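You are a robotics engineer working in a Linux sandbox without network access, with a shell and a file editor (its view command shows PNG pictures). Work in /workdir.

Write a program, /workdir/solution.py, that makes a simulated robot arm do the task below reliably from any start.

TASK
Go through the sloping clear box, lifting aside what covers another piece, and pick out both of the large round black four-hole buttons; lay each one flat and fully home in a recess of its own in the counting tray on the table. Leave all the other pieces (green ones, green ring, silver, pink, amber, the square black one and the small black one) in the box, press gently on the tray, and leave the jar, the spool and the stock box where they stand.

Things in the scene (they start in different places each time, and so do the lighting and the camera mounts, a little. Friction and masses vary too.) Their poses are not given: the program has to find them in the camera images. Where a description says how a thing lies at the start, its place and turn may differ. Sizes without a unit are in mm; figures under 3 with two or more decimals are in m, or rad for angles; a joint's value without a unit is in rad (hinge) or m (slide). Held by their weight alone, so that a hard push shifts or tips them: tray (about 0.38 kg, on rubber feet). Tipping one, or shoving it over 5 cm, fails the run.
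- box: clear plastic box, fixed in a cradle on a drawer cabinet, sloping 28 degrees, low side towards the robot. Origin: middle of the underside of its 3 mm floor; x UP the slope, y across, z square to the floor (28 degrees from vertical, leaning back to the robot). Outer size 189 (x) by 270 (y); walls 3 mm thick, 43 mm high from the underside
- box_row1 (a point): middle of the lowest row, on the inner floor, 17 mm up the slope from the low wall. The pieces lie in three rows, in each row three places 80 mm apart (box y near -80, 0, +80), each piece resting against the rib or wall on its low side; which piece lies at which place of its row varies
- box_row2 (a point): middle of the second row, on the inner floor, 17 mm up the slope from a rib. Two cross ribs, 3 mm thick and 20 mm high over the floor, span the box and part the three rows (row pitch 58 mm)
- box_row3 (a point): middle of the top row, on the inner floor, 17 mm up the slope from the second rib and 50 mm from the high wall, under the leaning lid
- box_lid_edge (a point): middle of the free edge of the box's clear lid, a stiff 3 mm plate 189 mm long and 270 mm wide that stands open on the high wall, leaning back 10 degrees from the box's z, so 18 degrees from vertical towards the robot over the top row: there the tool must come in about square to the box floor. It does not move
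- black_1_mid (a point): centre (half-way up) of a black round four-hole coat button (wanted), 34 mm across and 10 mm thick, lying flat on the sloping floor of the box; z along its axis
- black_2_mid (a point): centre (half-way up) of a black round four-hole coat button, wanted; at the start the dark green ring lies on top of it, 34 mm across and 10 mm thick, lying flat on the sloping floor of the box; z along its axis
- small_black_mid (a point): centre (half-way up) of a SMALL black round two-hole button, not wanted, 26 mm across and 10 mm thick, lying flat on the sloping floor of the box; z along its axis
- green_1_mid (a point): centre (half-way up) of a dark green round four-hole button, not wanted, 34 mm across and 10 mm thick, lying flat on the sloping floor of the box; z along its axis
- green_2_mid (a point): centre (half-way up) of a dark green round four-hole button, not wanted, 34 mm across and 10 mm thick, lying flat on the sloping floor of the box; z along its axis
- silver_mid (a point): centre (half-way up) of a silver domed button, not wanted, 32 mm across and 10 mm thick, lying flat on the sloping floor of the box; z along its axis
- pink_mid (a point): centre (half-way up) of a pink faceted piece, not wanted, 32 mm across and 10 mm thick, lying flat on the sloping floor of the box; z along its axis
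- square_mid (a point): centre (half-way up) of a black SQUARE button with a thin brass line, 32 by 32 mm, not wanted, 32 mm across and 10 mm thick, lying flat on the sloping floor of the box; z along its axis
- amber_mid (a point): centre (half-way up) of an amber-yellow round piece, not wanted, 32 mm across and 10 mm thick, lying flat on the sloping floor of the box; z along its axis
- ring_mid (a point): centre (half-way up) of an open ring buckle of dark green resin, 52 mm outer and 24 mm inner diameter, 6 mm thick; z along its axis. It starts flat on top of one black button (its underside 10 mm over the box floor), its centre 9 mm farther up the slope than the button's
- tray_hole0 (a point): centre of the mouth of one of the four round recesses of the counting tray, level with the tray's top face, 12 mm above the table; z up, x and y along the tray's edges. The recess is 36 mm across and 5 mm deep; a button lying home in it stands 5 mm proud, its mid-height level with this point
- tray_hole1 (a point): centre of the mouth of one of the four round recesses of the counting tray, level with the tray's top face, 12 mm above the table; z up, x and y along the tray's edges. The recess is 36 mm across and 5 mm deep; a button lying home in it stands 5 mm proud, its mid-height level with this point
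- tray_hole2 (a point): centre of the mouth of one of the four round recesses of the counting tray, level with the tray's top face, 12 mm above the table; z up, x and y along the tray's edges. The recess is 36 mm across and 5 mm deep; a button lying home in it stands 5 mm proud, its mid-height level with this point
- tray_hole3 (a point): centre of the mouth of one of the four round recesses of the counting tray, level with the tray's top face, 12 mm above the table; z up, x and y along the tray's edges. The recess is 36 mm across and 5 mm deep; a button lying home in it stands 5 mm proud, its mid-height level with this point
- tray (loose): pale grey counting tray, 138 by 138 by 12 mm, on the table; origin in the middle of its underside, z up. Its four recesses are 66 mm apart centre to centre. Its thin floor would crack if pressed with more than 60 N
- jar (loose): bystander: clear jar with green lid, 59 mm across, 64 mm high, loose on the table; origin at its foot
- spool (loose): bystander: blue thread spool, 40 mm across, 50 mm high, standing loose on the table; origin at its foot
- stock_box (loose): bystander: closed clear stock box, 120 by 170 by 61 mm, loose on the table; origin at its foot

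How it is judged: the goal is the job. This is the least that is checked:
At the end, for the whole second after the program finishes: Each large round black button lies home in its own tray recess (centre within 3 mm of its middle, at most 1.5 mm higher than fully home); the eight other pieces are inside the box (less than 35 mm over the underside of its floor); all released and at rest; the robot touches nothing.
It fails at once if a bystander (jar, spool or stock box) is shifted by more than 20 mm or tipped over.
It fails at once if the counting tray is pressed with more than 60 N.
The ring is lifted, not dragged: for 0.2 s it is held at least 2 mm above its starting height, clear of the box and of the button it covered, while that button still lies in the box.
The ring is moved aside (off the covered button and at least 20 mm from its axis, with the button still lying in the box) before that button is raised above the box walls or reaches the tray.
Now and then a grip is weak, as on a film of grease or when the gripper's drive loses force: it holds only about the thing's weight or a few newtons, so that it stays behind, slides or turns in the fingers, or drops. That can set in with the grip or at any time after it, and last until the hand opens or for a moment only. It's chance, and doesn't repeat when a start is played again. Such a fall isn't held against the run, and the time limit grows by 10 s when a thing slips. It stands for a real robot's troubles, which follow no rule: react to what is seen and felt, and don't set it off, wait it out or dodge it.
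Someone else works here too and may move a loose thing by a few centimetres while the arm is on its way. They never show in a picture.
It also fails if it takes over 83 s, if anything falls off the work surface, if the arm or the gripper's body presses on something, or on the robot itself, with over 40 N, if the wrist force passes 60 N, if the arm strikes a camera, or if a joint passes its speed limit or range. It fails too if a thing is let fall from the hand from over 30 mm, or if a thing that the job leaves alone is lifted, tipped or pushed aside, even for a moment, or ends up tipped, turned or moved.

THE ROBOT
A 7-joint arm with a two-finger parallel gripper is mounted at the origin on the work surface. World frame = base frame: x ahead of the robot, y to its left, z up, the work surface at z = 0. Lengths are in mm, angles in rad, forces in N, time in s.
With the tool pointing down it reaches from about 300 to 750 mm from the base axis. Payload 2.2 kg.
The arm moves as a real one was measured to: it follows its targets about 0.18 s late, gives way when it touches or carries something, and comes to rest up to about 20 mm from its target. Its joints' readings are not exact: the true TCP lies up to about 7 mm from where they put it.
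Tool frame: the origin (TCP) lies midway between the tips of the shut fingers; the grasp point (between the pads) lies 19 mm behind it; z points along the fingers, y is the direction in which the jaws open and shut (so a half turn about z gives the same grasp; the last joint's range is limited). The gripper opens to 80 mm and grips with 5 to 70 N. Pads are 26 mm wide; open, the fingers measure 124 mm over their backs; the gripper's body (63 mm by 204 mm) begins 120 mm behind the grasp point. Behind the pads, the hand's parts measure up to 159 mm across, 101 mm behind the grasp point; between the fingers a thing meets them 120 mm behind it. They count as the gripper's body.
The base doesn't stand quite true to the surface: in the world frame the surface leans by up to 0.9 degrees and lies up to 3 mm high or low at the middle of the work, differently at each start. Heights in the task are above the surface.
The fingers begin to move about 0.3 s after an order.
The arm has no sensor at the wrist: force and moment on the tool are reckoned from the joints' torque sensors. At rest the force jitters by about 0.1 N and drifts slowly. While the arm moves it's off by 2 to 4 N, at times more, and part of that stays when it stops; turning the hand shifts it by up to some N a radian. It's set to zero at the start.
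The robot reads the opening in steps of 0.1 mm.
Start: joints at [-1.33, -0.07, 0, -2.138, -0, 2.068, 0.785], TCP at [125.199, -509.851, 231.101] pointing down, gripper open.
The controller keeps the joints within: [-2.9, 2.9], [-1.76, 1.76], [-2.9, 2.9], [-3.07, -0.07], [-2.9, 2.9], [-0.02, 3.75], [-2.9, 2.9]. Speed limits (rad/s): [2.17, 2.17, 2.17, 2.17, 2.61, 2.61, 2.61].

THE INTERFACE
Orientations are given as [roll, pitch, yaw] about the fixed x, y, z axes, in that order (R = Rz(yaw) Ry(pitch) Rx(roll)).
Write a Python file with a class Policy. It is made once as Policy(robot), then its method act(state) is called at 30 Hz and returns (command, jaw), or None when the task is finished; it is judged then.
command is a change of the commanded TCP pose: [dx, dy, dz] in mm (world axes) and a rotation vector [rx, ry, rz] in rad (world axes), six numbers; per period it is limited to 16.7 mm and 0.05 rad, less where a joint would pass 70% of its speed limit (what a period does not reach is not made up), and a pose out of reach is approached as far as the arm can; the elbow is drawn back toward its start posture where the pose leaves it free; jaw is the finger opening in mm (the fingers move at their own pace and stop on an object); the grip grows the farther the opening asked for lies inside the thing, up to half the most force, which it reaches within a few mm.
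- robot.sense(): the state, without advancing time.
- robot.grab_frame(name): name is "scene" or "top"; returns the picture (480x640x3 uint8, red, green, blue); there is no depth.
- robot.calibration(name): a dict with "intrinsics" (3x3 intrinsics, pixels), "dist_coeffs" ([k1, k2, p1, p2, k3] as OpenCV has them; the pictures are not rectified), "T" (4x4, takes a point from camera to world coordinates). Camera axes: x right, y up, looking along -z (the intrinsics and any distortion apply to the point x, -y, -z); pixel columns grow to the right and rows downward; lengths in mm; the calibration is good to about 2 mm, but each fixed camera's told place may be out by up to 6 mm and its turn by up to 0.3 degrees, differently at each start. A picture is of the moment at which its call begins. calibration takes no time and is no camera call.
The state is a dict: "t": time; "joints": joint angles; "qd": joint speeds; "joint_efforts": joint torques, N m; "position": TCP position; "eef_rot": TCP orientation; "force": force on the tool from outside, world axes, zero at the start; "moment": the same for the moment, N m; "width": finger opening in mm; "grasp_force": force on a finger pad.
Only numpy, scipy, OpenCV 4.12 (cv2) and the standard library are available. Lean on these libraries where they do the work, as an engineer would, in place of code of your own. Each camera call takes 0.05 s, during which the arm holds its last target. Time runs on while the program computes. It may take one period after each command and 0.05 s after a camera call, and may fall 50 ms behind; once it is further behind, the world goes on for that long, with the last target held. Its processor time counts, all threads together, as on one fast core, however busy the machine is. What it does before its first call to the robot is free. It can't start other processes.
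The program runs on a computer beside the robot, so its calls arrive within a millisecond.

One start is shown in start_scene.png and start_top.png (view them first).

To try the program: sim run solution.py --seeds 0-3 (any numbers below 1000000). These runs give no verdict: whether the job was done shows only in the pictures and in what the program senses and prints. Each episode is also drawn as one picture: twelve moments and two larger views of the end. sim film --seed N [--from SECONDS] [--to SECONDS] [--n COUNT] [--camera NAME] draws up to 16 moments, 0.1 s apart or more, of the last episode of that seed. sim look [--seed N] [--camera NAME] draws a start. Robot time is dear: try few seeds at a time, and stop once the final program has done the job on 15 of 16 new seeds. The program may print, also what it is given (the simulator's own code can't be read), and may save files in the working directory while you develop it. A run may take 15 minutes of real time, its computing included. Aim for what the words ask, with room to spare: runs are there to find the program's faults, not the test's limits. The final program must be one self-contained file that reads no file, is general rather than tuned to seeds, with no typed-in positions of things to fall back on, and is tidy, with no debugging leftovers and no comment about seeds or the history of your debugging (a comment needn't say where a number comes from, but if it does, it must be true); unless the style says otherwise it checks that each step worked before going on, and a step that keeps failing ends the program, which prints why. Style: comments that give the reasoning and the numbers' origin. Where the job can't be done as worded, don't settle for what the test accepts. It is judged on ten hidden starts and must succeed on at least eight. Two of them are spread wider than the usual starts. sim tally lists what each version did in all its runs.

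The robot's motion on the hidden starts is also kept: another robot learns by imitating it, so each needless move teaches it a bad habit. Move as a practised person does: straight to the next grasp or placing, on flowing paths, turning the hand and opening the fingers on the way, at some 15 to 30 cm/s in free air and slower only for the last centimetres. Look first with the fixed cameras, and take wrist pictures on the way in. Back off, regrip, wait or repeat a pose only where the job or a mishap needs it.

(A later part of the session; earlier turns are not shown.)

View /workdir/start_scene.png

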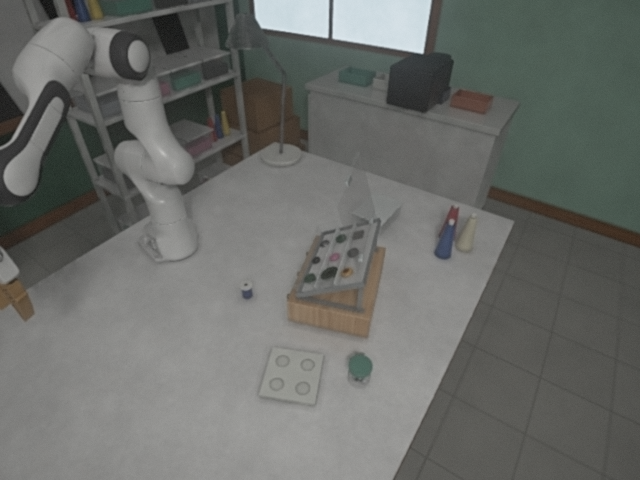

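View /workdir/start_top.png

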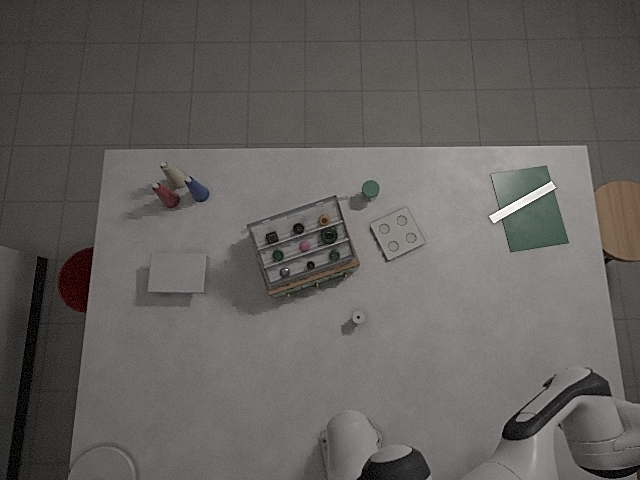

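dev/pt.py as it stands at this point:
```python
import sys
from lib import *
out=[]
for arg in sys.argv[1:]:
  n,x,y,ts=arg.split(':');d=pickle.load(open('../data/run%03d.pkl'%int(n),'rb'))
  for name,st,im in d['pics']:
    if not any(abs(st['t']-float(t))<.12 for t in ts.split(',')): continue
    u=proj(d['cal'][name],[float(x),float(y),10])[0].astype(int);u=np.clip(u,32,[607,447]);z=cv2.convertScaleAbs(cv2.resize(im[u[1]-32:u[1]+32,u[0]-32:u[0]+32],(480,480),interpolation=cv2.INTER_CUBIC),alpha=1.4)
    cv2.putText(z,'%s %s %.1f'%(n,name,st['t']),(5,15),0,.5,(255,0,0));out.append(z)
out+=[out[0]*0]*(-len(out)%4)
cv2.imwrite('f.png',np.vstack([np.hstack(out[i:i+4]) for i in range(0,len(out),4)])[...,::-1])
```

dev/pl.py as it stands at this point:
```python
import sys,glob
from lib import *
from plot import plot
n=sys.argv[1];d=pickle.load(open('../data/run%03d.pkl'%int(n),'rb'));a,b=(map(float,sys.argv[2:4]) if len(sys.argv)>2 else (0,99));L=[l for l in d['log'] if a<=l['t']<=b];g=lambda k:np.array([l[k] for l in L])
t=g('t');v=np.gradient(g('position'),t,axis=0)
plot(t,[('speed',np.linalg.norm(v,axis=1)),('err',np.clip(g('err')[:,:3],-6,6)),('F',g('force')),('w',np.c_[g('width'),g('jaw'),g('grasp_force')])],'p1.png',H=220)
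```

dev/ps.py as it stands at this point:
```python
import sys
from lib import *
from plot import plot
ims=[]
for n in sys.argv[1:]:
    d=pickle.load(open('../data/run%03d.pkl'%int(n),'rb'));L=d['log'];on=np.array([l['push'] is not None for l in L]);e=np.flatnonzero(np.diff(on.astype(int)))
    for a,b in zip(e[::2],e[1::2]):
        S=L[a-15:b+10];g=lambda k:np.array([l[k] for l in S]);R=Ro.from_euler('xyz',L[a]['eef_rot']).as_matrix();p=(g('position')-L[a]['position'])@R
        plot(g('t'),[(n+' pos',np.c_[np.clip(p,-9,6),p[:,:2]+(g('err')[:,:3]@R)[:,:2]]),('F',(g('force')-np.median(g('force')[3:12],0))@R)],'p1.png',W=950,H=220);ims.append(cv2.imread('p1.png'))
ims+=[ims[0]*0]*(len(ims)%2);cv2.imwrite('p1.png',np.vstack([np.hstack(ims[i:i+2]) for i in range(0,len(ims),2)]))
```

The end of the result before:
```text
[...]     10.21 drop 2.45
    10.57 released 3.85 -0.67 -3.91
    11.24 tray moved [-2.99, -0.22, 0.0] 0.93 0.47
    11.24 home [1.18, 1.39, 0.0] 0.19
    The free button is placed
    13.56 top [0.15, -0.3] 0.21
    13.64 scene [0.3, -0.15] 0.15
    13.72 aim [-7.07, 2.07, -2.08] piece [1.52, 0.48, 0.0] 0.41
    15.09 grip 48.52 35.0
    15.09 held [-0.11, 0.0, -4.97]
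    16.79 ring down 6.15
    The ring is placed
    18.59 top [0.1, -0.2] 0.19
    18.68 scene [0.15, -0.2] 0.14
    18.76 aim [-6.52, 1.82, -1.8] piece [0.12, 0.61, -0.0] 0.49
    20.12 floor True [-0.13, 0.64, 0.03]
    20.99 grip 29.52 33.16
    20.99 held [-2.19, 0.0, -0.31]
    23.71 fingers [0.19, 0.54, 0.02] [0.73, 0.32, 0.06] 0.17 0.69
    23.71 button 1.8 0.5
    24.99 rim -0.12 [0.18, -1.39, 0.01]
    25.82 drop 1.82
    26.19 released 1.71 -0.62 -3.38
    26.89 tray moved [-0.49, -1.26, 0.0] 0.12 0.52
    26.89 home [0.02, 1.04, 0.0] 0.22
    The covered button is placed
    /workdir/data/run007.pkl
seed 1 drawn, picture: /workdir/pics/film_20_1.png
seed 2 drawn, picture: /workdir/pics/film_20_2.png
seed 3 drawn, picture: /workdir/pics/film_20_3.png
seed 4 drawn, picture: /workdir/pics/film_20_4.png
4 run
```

```bash
cd /workdir/dev; sed -i 's/S=L\[a-15:b+10\]/S=L[a-20:b+10]/' ps.py; python3 ps.py 10 8 9 7
```

View /workdir/dev/p1.png

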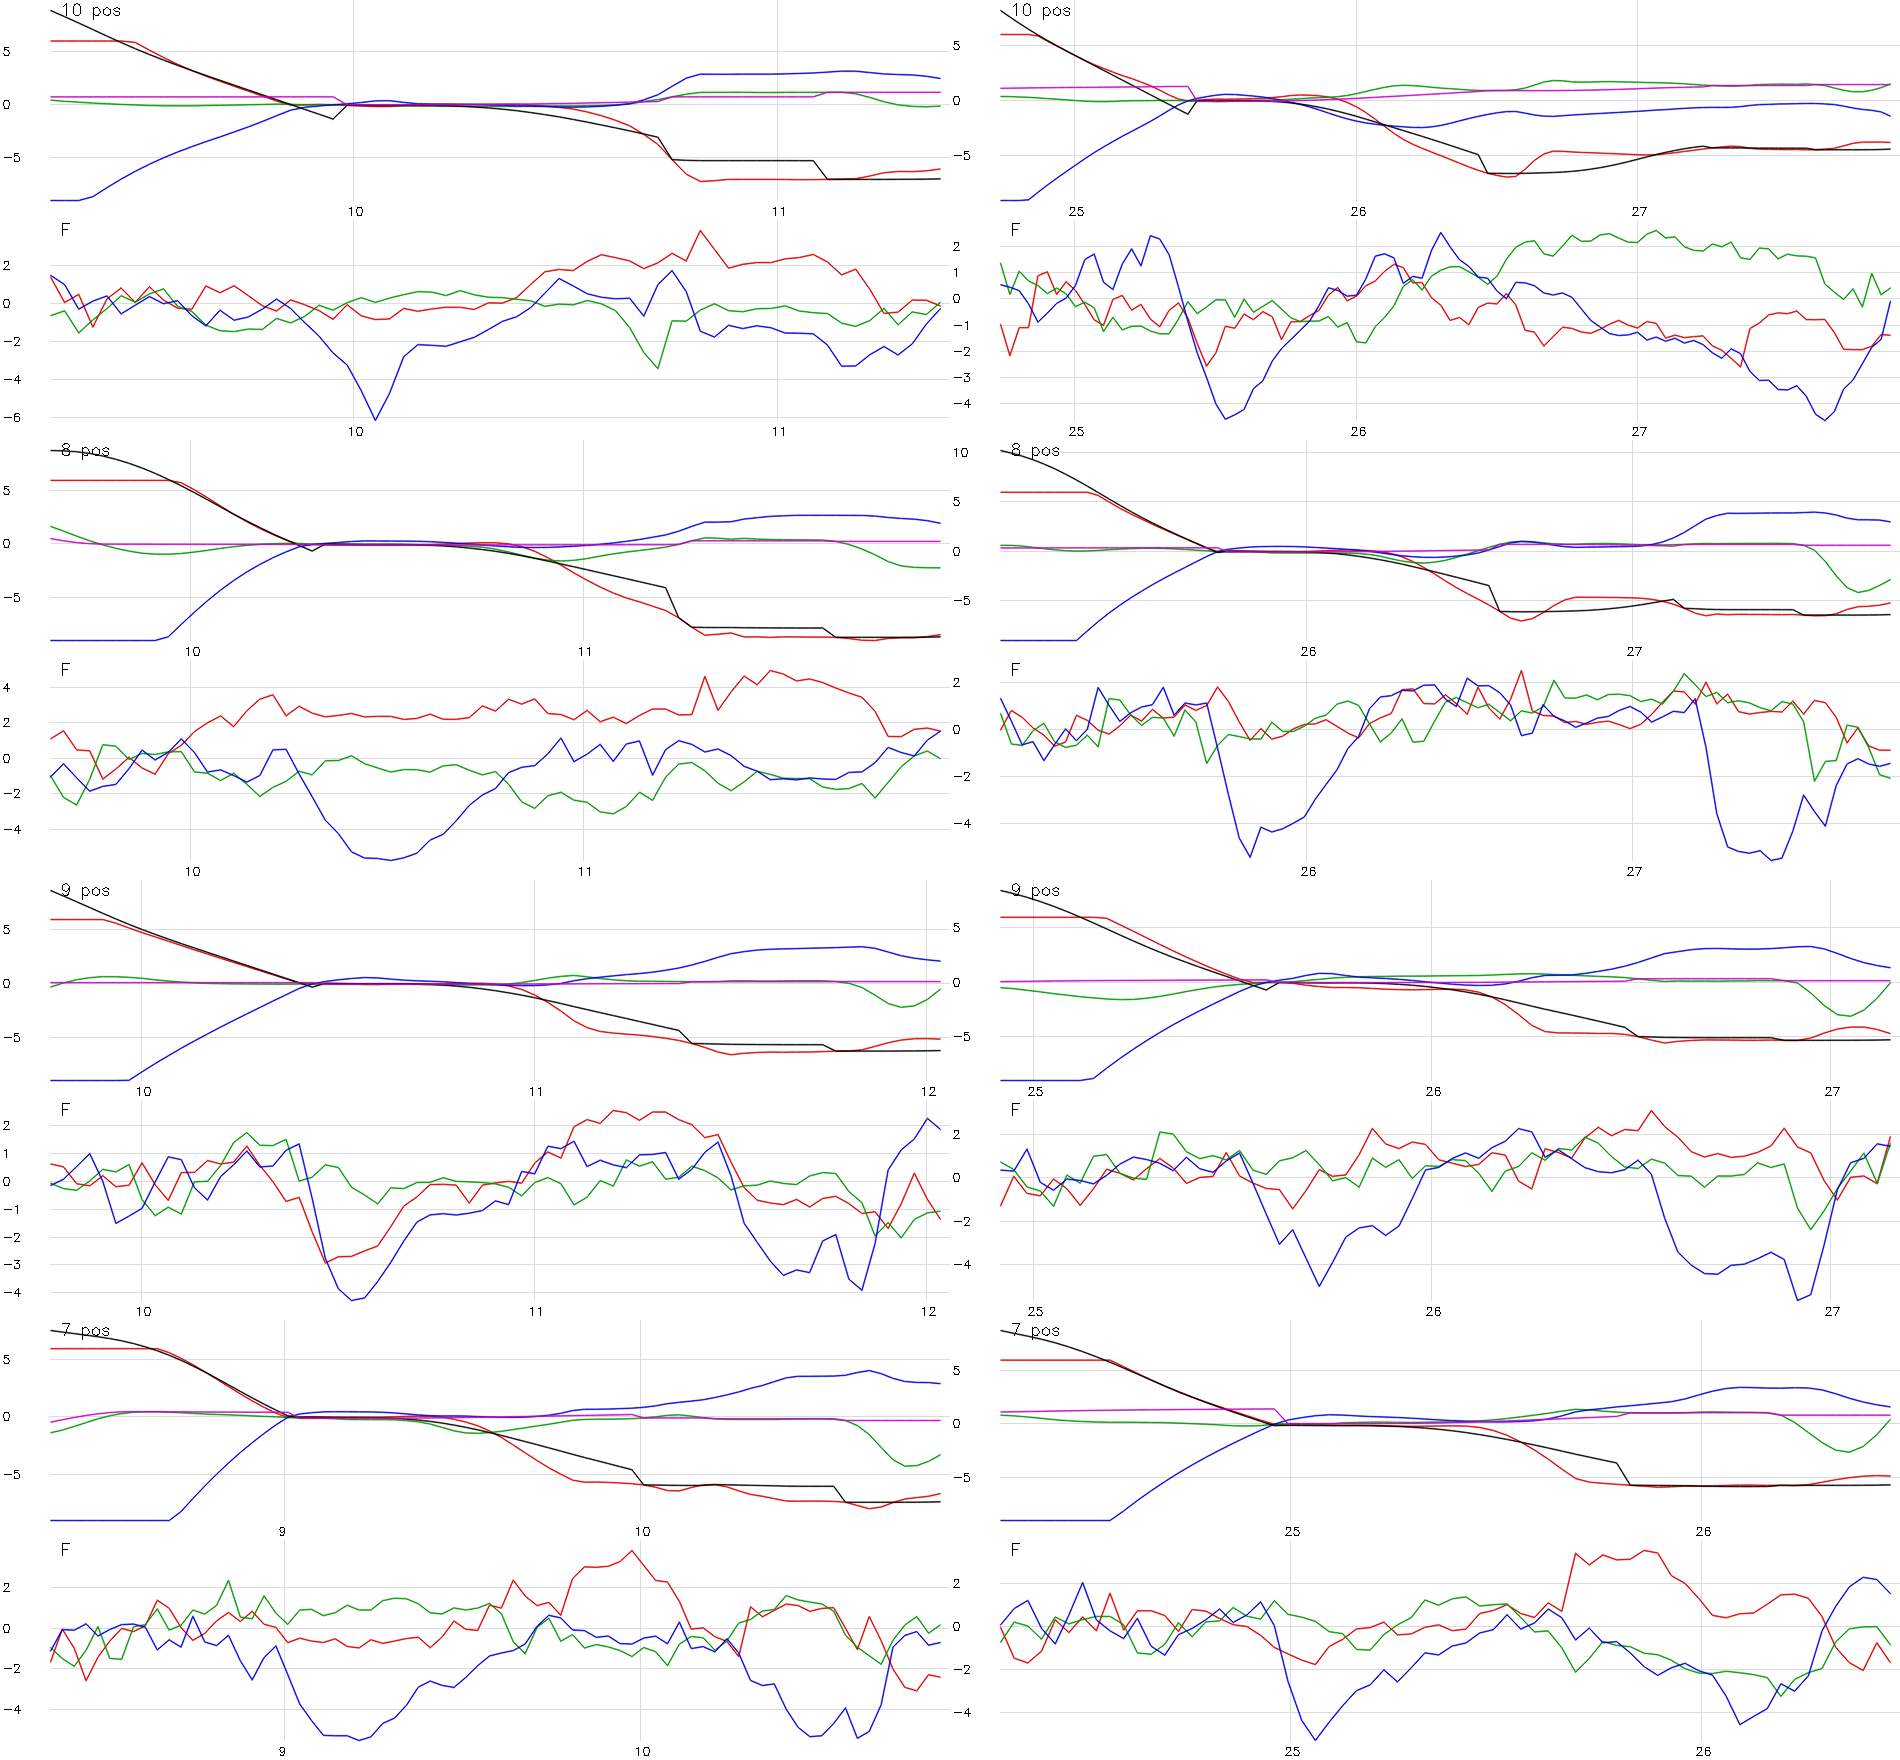

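```bash
cd /workdir/dev; python3 pt.py 10:530:-240:8.25,11.8,21.1,23.8,30.3,32.2; cat > t8.py <<'E'
import pickle,sys
from base import *
d=pickle.load(open('../data/run010.pkl','rb'));cams=[Camera(d['cal'][n]) for n in('top','scene')];P=d['pics']
survey_box(cams,[P[0][2],P[1][2]])
for n,st,im in P:
    c=cams[n=='scene'];l=grooves(im);t=rough_tray(c,l,np.array([540,-225,13.66]),(110,110));t,q=fit_tray(c,l,t)
    if q>.25: print(n,round(st['t'],1),t.origin.round(1),np.degrees(t.yaw).round(1),round(q,2))
for l in d['log']:
    if any(abs(l['t']-t)<.02 for t in(9.98,11.1,23.8,25.43,26.5,27.6,33.35,40.6)): print(round(l['t'],2),l['position'].round(1),np.degrees(l['eef_rot']).round(1),l['joints'].round(2),round(l['width'],1))
E
python3 t8.py
```

View /workdir/dev/f.png

```text
top 0.0 [ 526.9 -224.    13.7] 66.7 0.61
scene 0.1 [ 530.2 -220.3   13.7] 67.3 0.39
top 3.5 [ 526.7 -223.9   13.7] 66.9 0.67
scene 3.5 [ 530.4 -220.5   13.7] 67.5 0.41
scene 5.7 [ 530.3 -220.4   13.7] 67.5 0.42
scene 8.2 [ 546.9 -229.8   13.7] 67.3 0.42
scene 11.8 [ 544.9 -228.5   13.7] 68.6 0.3
top 14.2 [ 542.5 -231.4   13.7] 67.2 0.6
scene 14.2 [ 544.6 -228.8   13.7] 68.4 0.3
top 18.8 [ 542.5 -231.4   13.7] 67.2 0.6
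scene 18.9 [ 545.  -228.6   13.7] 68.2 0.3
scene 21.1 [ 545.  -228.6   13.7] 68.2 0.3
top 30.3 [ 542.1 -231.4   13.7] 67.0 0.44
top 37.2 [ 542.4 -231.9   13.7] 67.1 0.49
top 44.2 [ 544.2 -230.5   13.7] 67.2 0.54
top 44.4 [ 543.9 -230.8   13.7] 67.1 0.41
9.98 [ 532.  -194.2   15.1] [-179.9   -4.2  -38.9] [-0.27  0.34 -0.07 -2.24  0.    2.65  1.13] 29.3
11.08 [ 526.  -190.8   11.7] [-179.9   -3.8  -38.9] [-0.27  0.34 -0.07 -2.26  0.    2.66  1.13] 30.6
11.12 [ 526.  -190.8   11.6] [-179.9   -3.8  -38.9] [-0.27  0.34 -0.07 -2.26  0.    2.66  1.13] 32.8
23.78 [ 512.9 -258.5   80.2] [179.7  -4.2 -32.2] [-0.04  0.25 -0.42 -2.2   0.15  2.5   0.78] 31.5
25.43 [ 502.8 -252.3   10. ] [-179.3   -4.3  -33.2] [-0.24  0.35 -0.21 -2.26  0.17  2.68  0.78] 32.5
26.5 [ 496.5 -249.4   10.8] [179.9  -3.9 -33. ] [-0.28  0.34 -0.17 -2.28  0.1   2.67  0.83] 31.8
27.6 [ 498.2 -251.1   10.1] [-180.    -4.2  -32.7] [-0.34  0.34 -0.12 -2.28  0.07  2.68  0.84] 33.8
33.35 [ 498.6 -252.9   10.7] [180.   -0.  -32.6] [-0.38  0.37 -0.08 -2.19  0.05  2.56  0.85] 50.9
40.6 [ 501.3 -254.7   10.8] [-179.9   -0.   -32.5] [-0.4   0.38 -0.07 -2.18  0.05  2.55  0.85] 50.9
```

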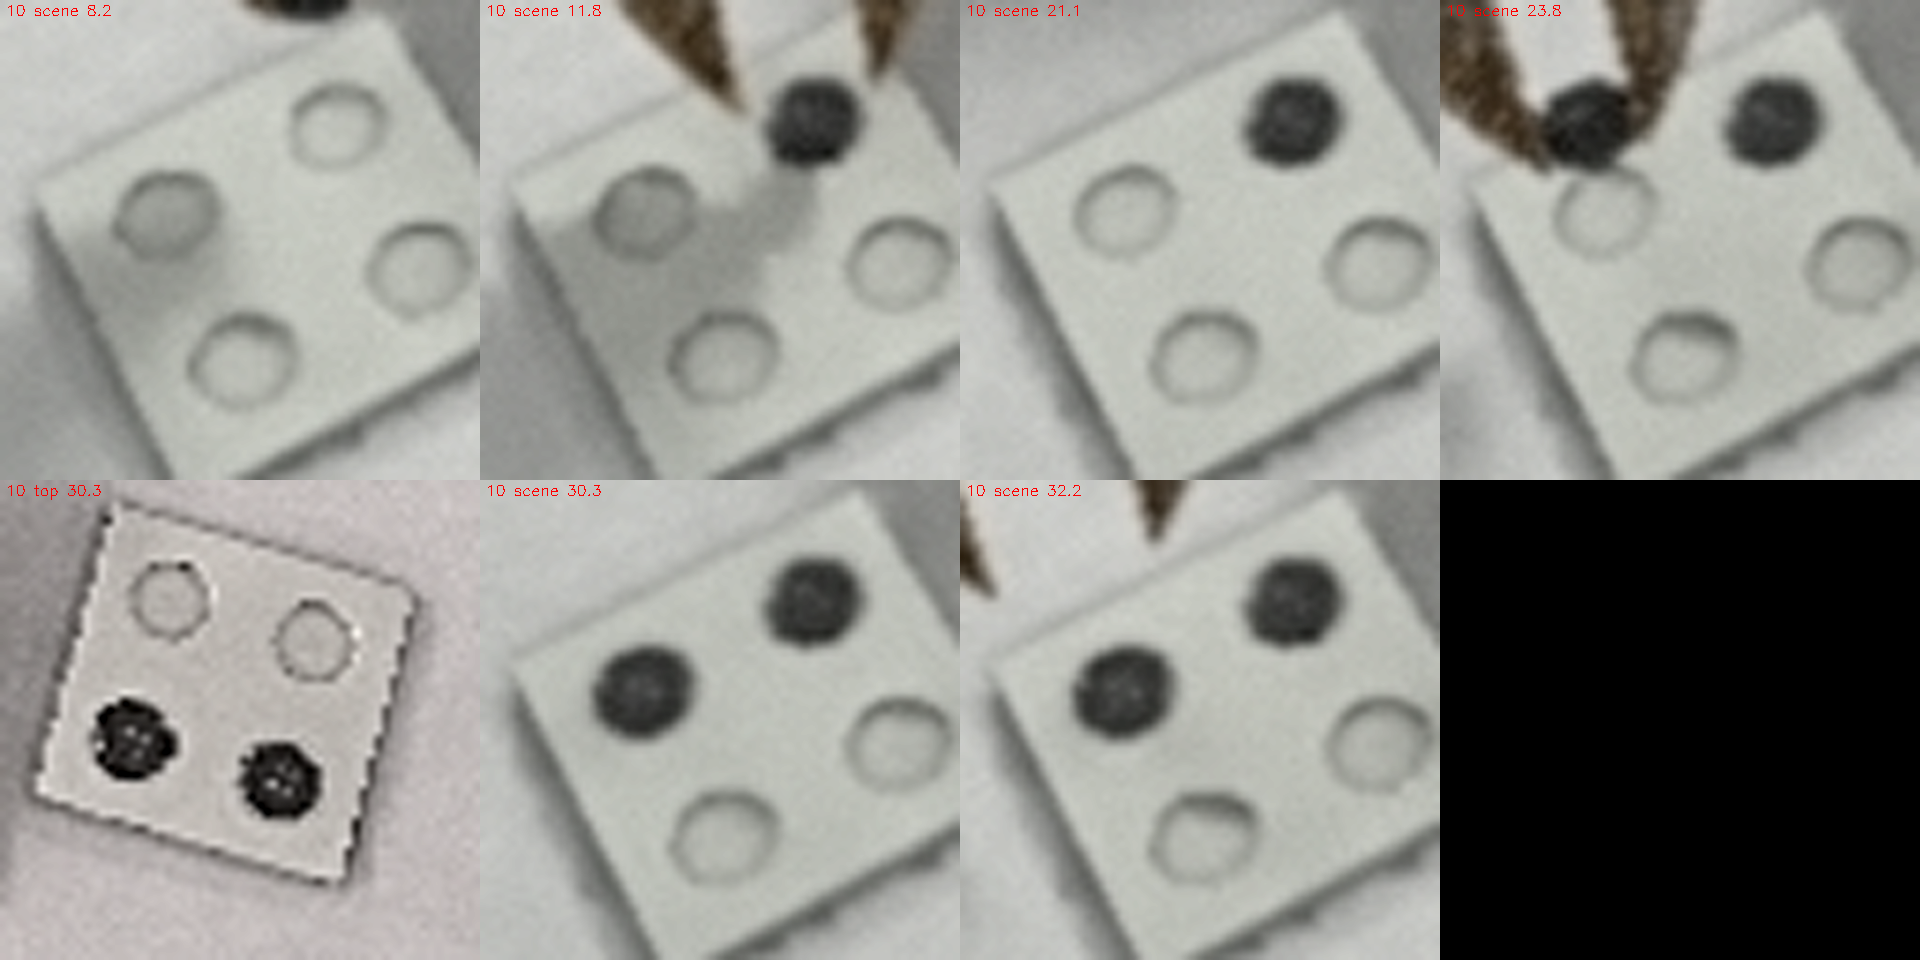

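```bash
cd /workdir/dev; python3 pl.py 10 0 30
```

View /workdir/dev/p1.png

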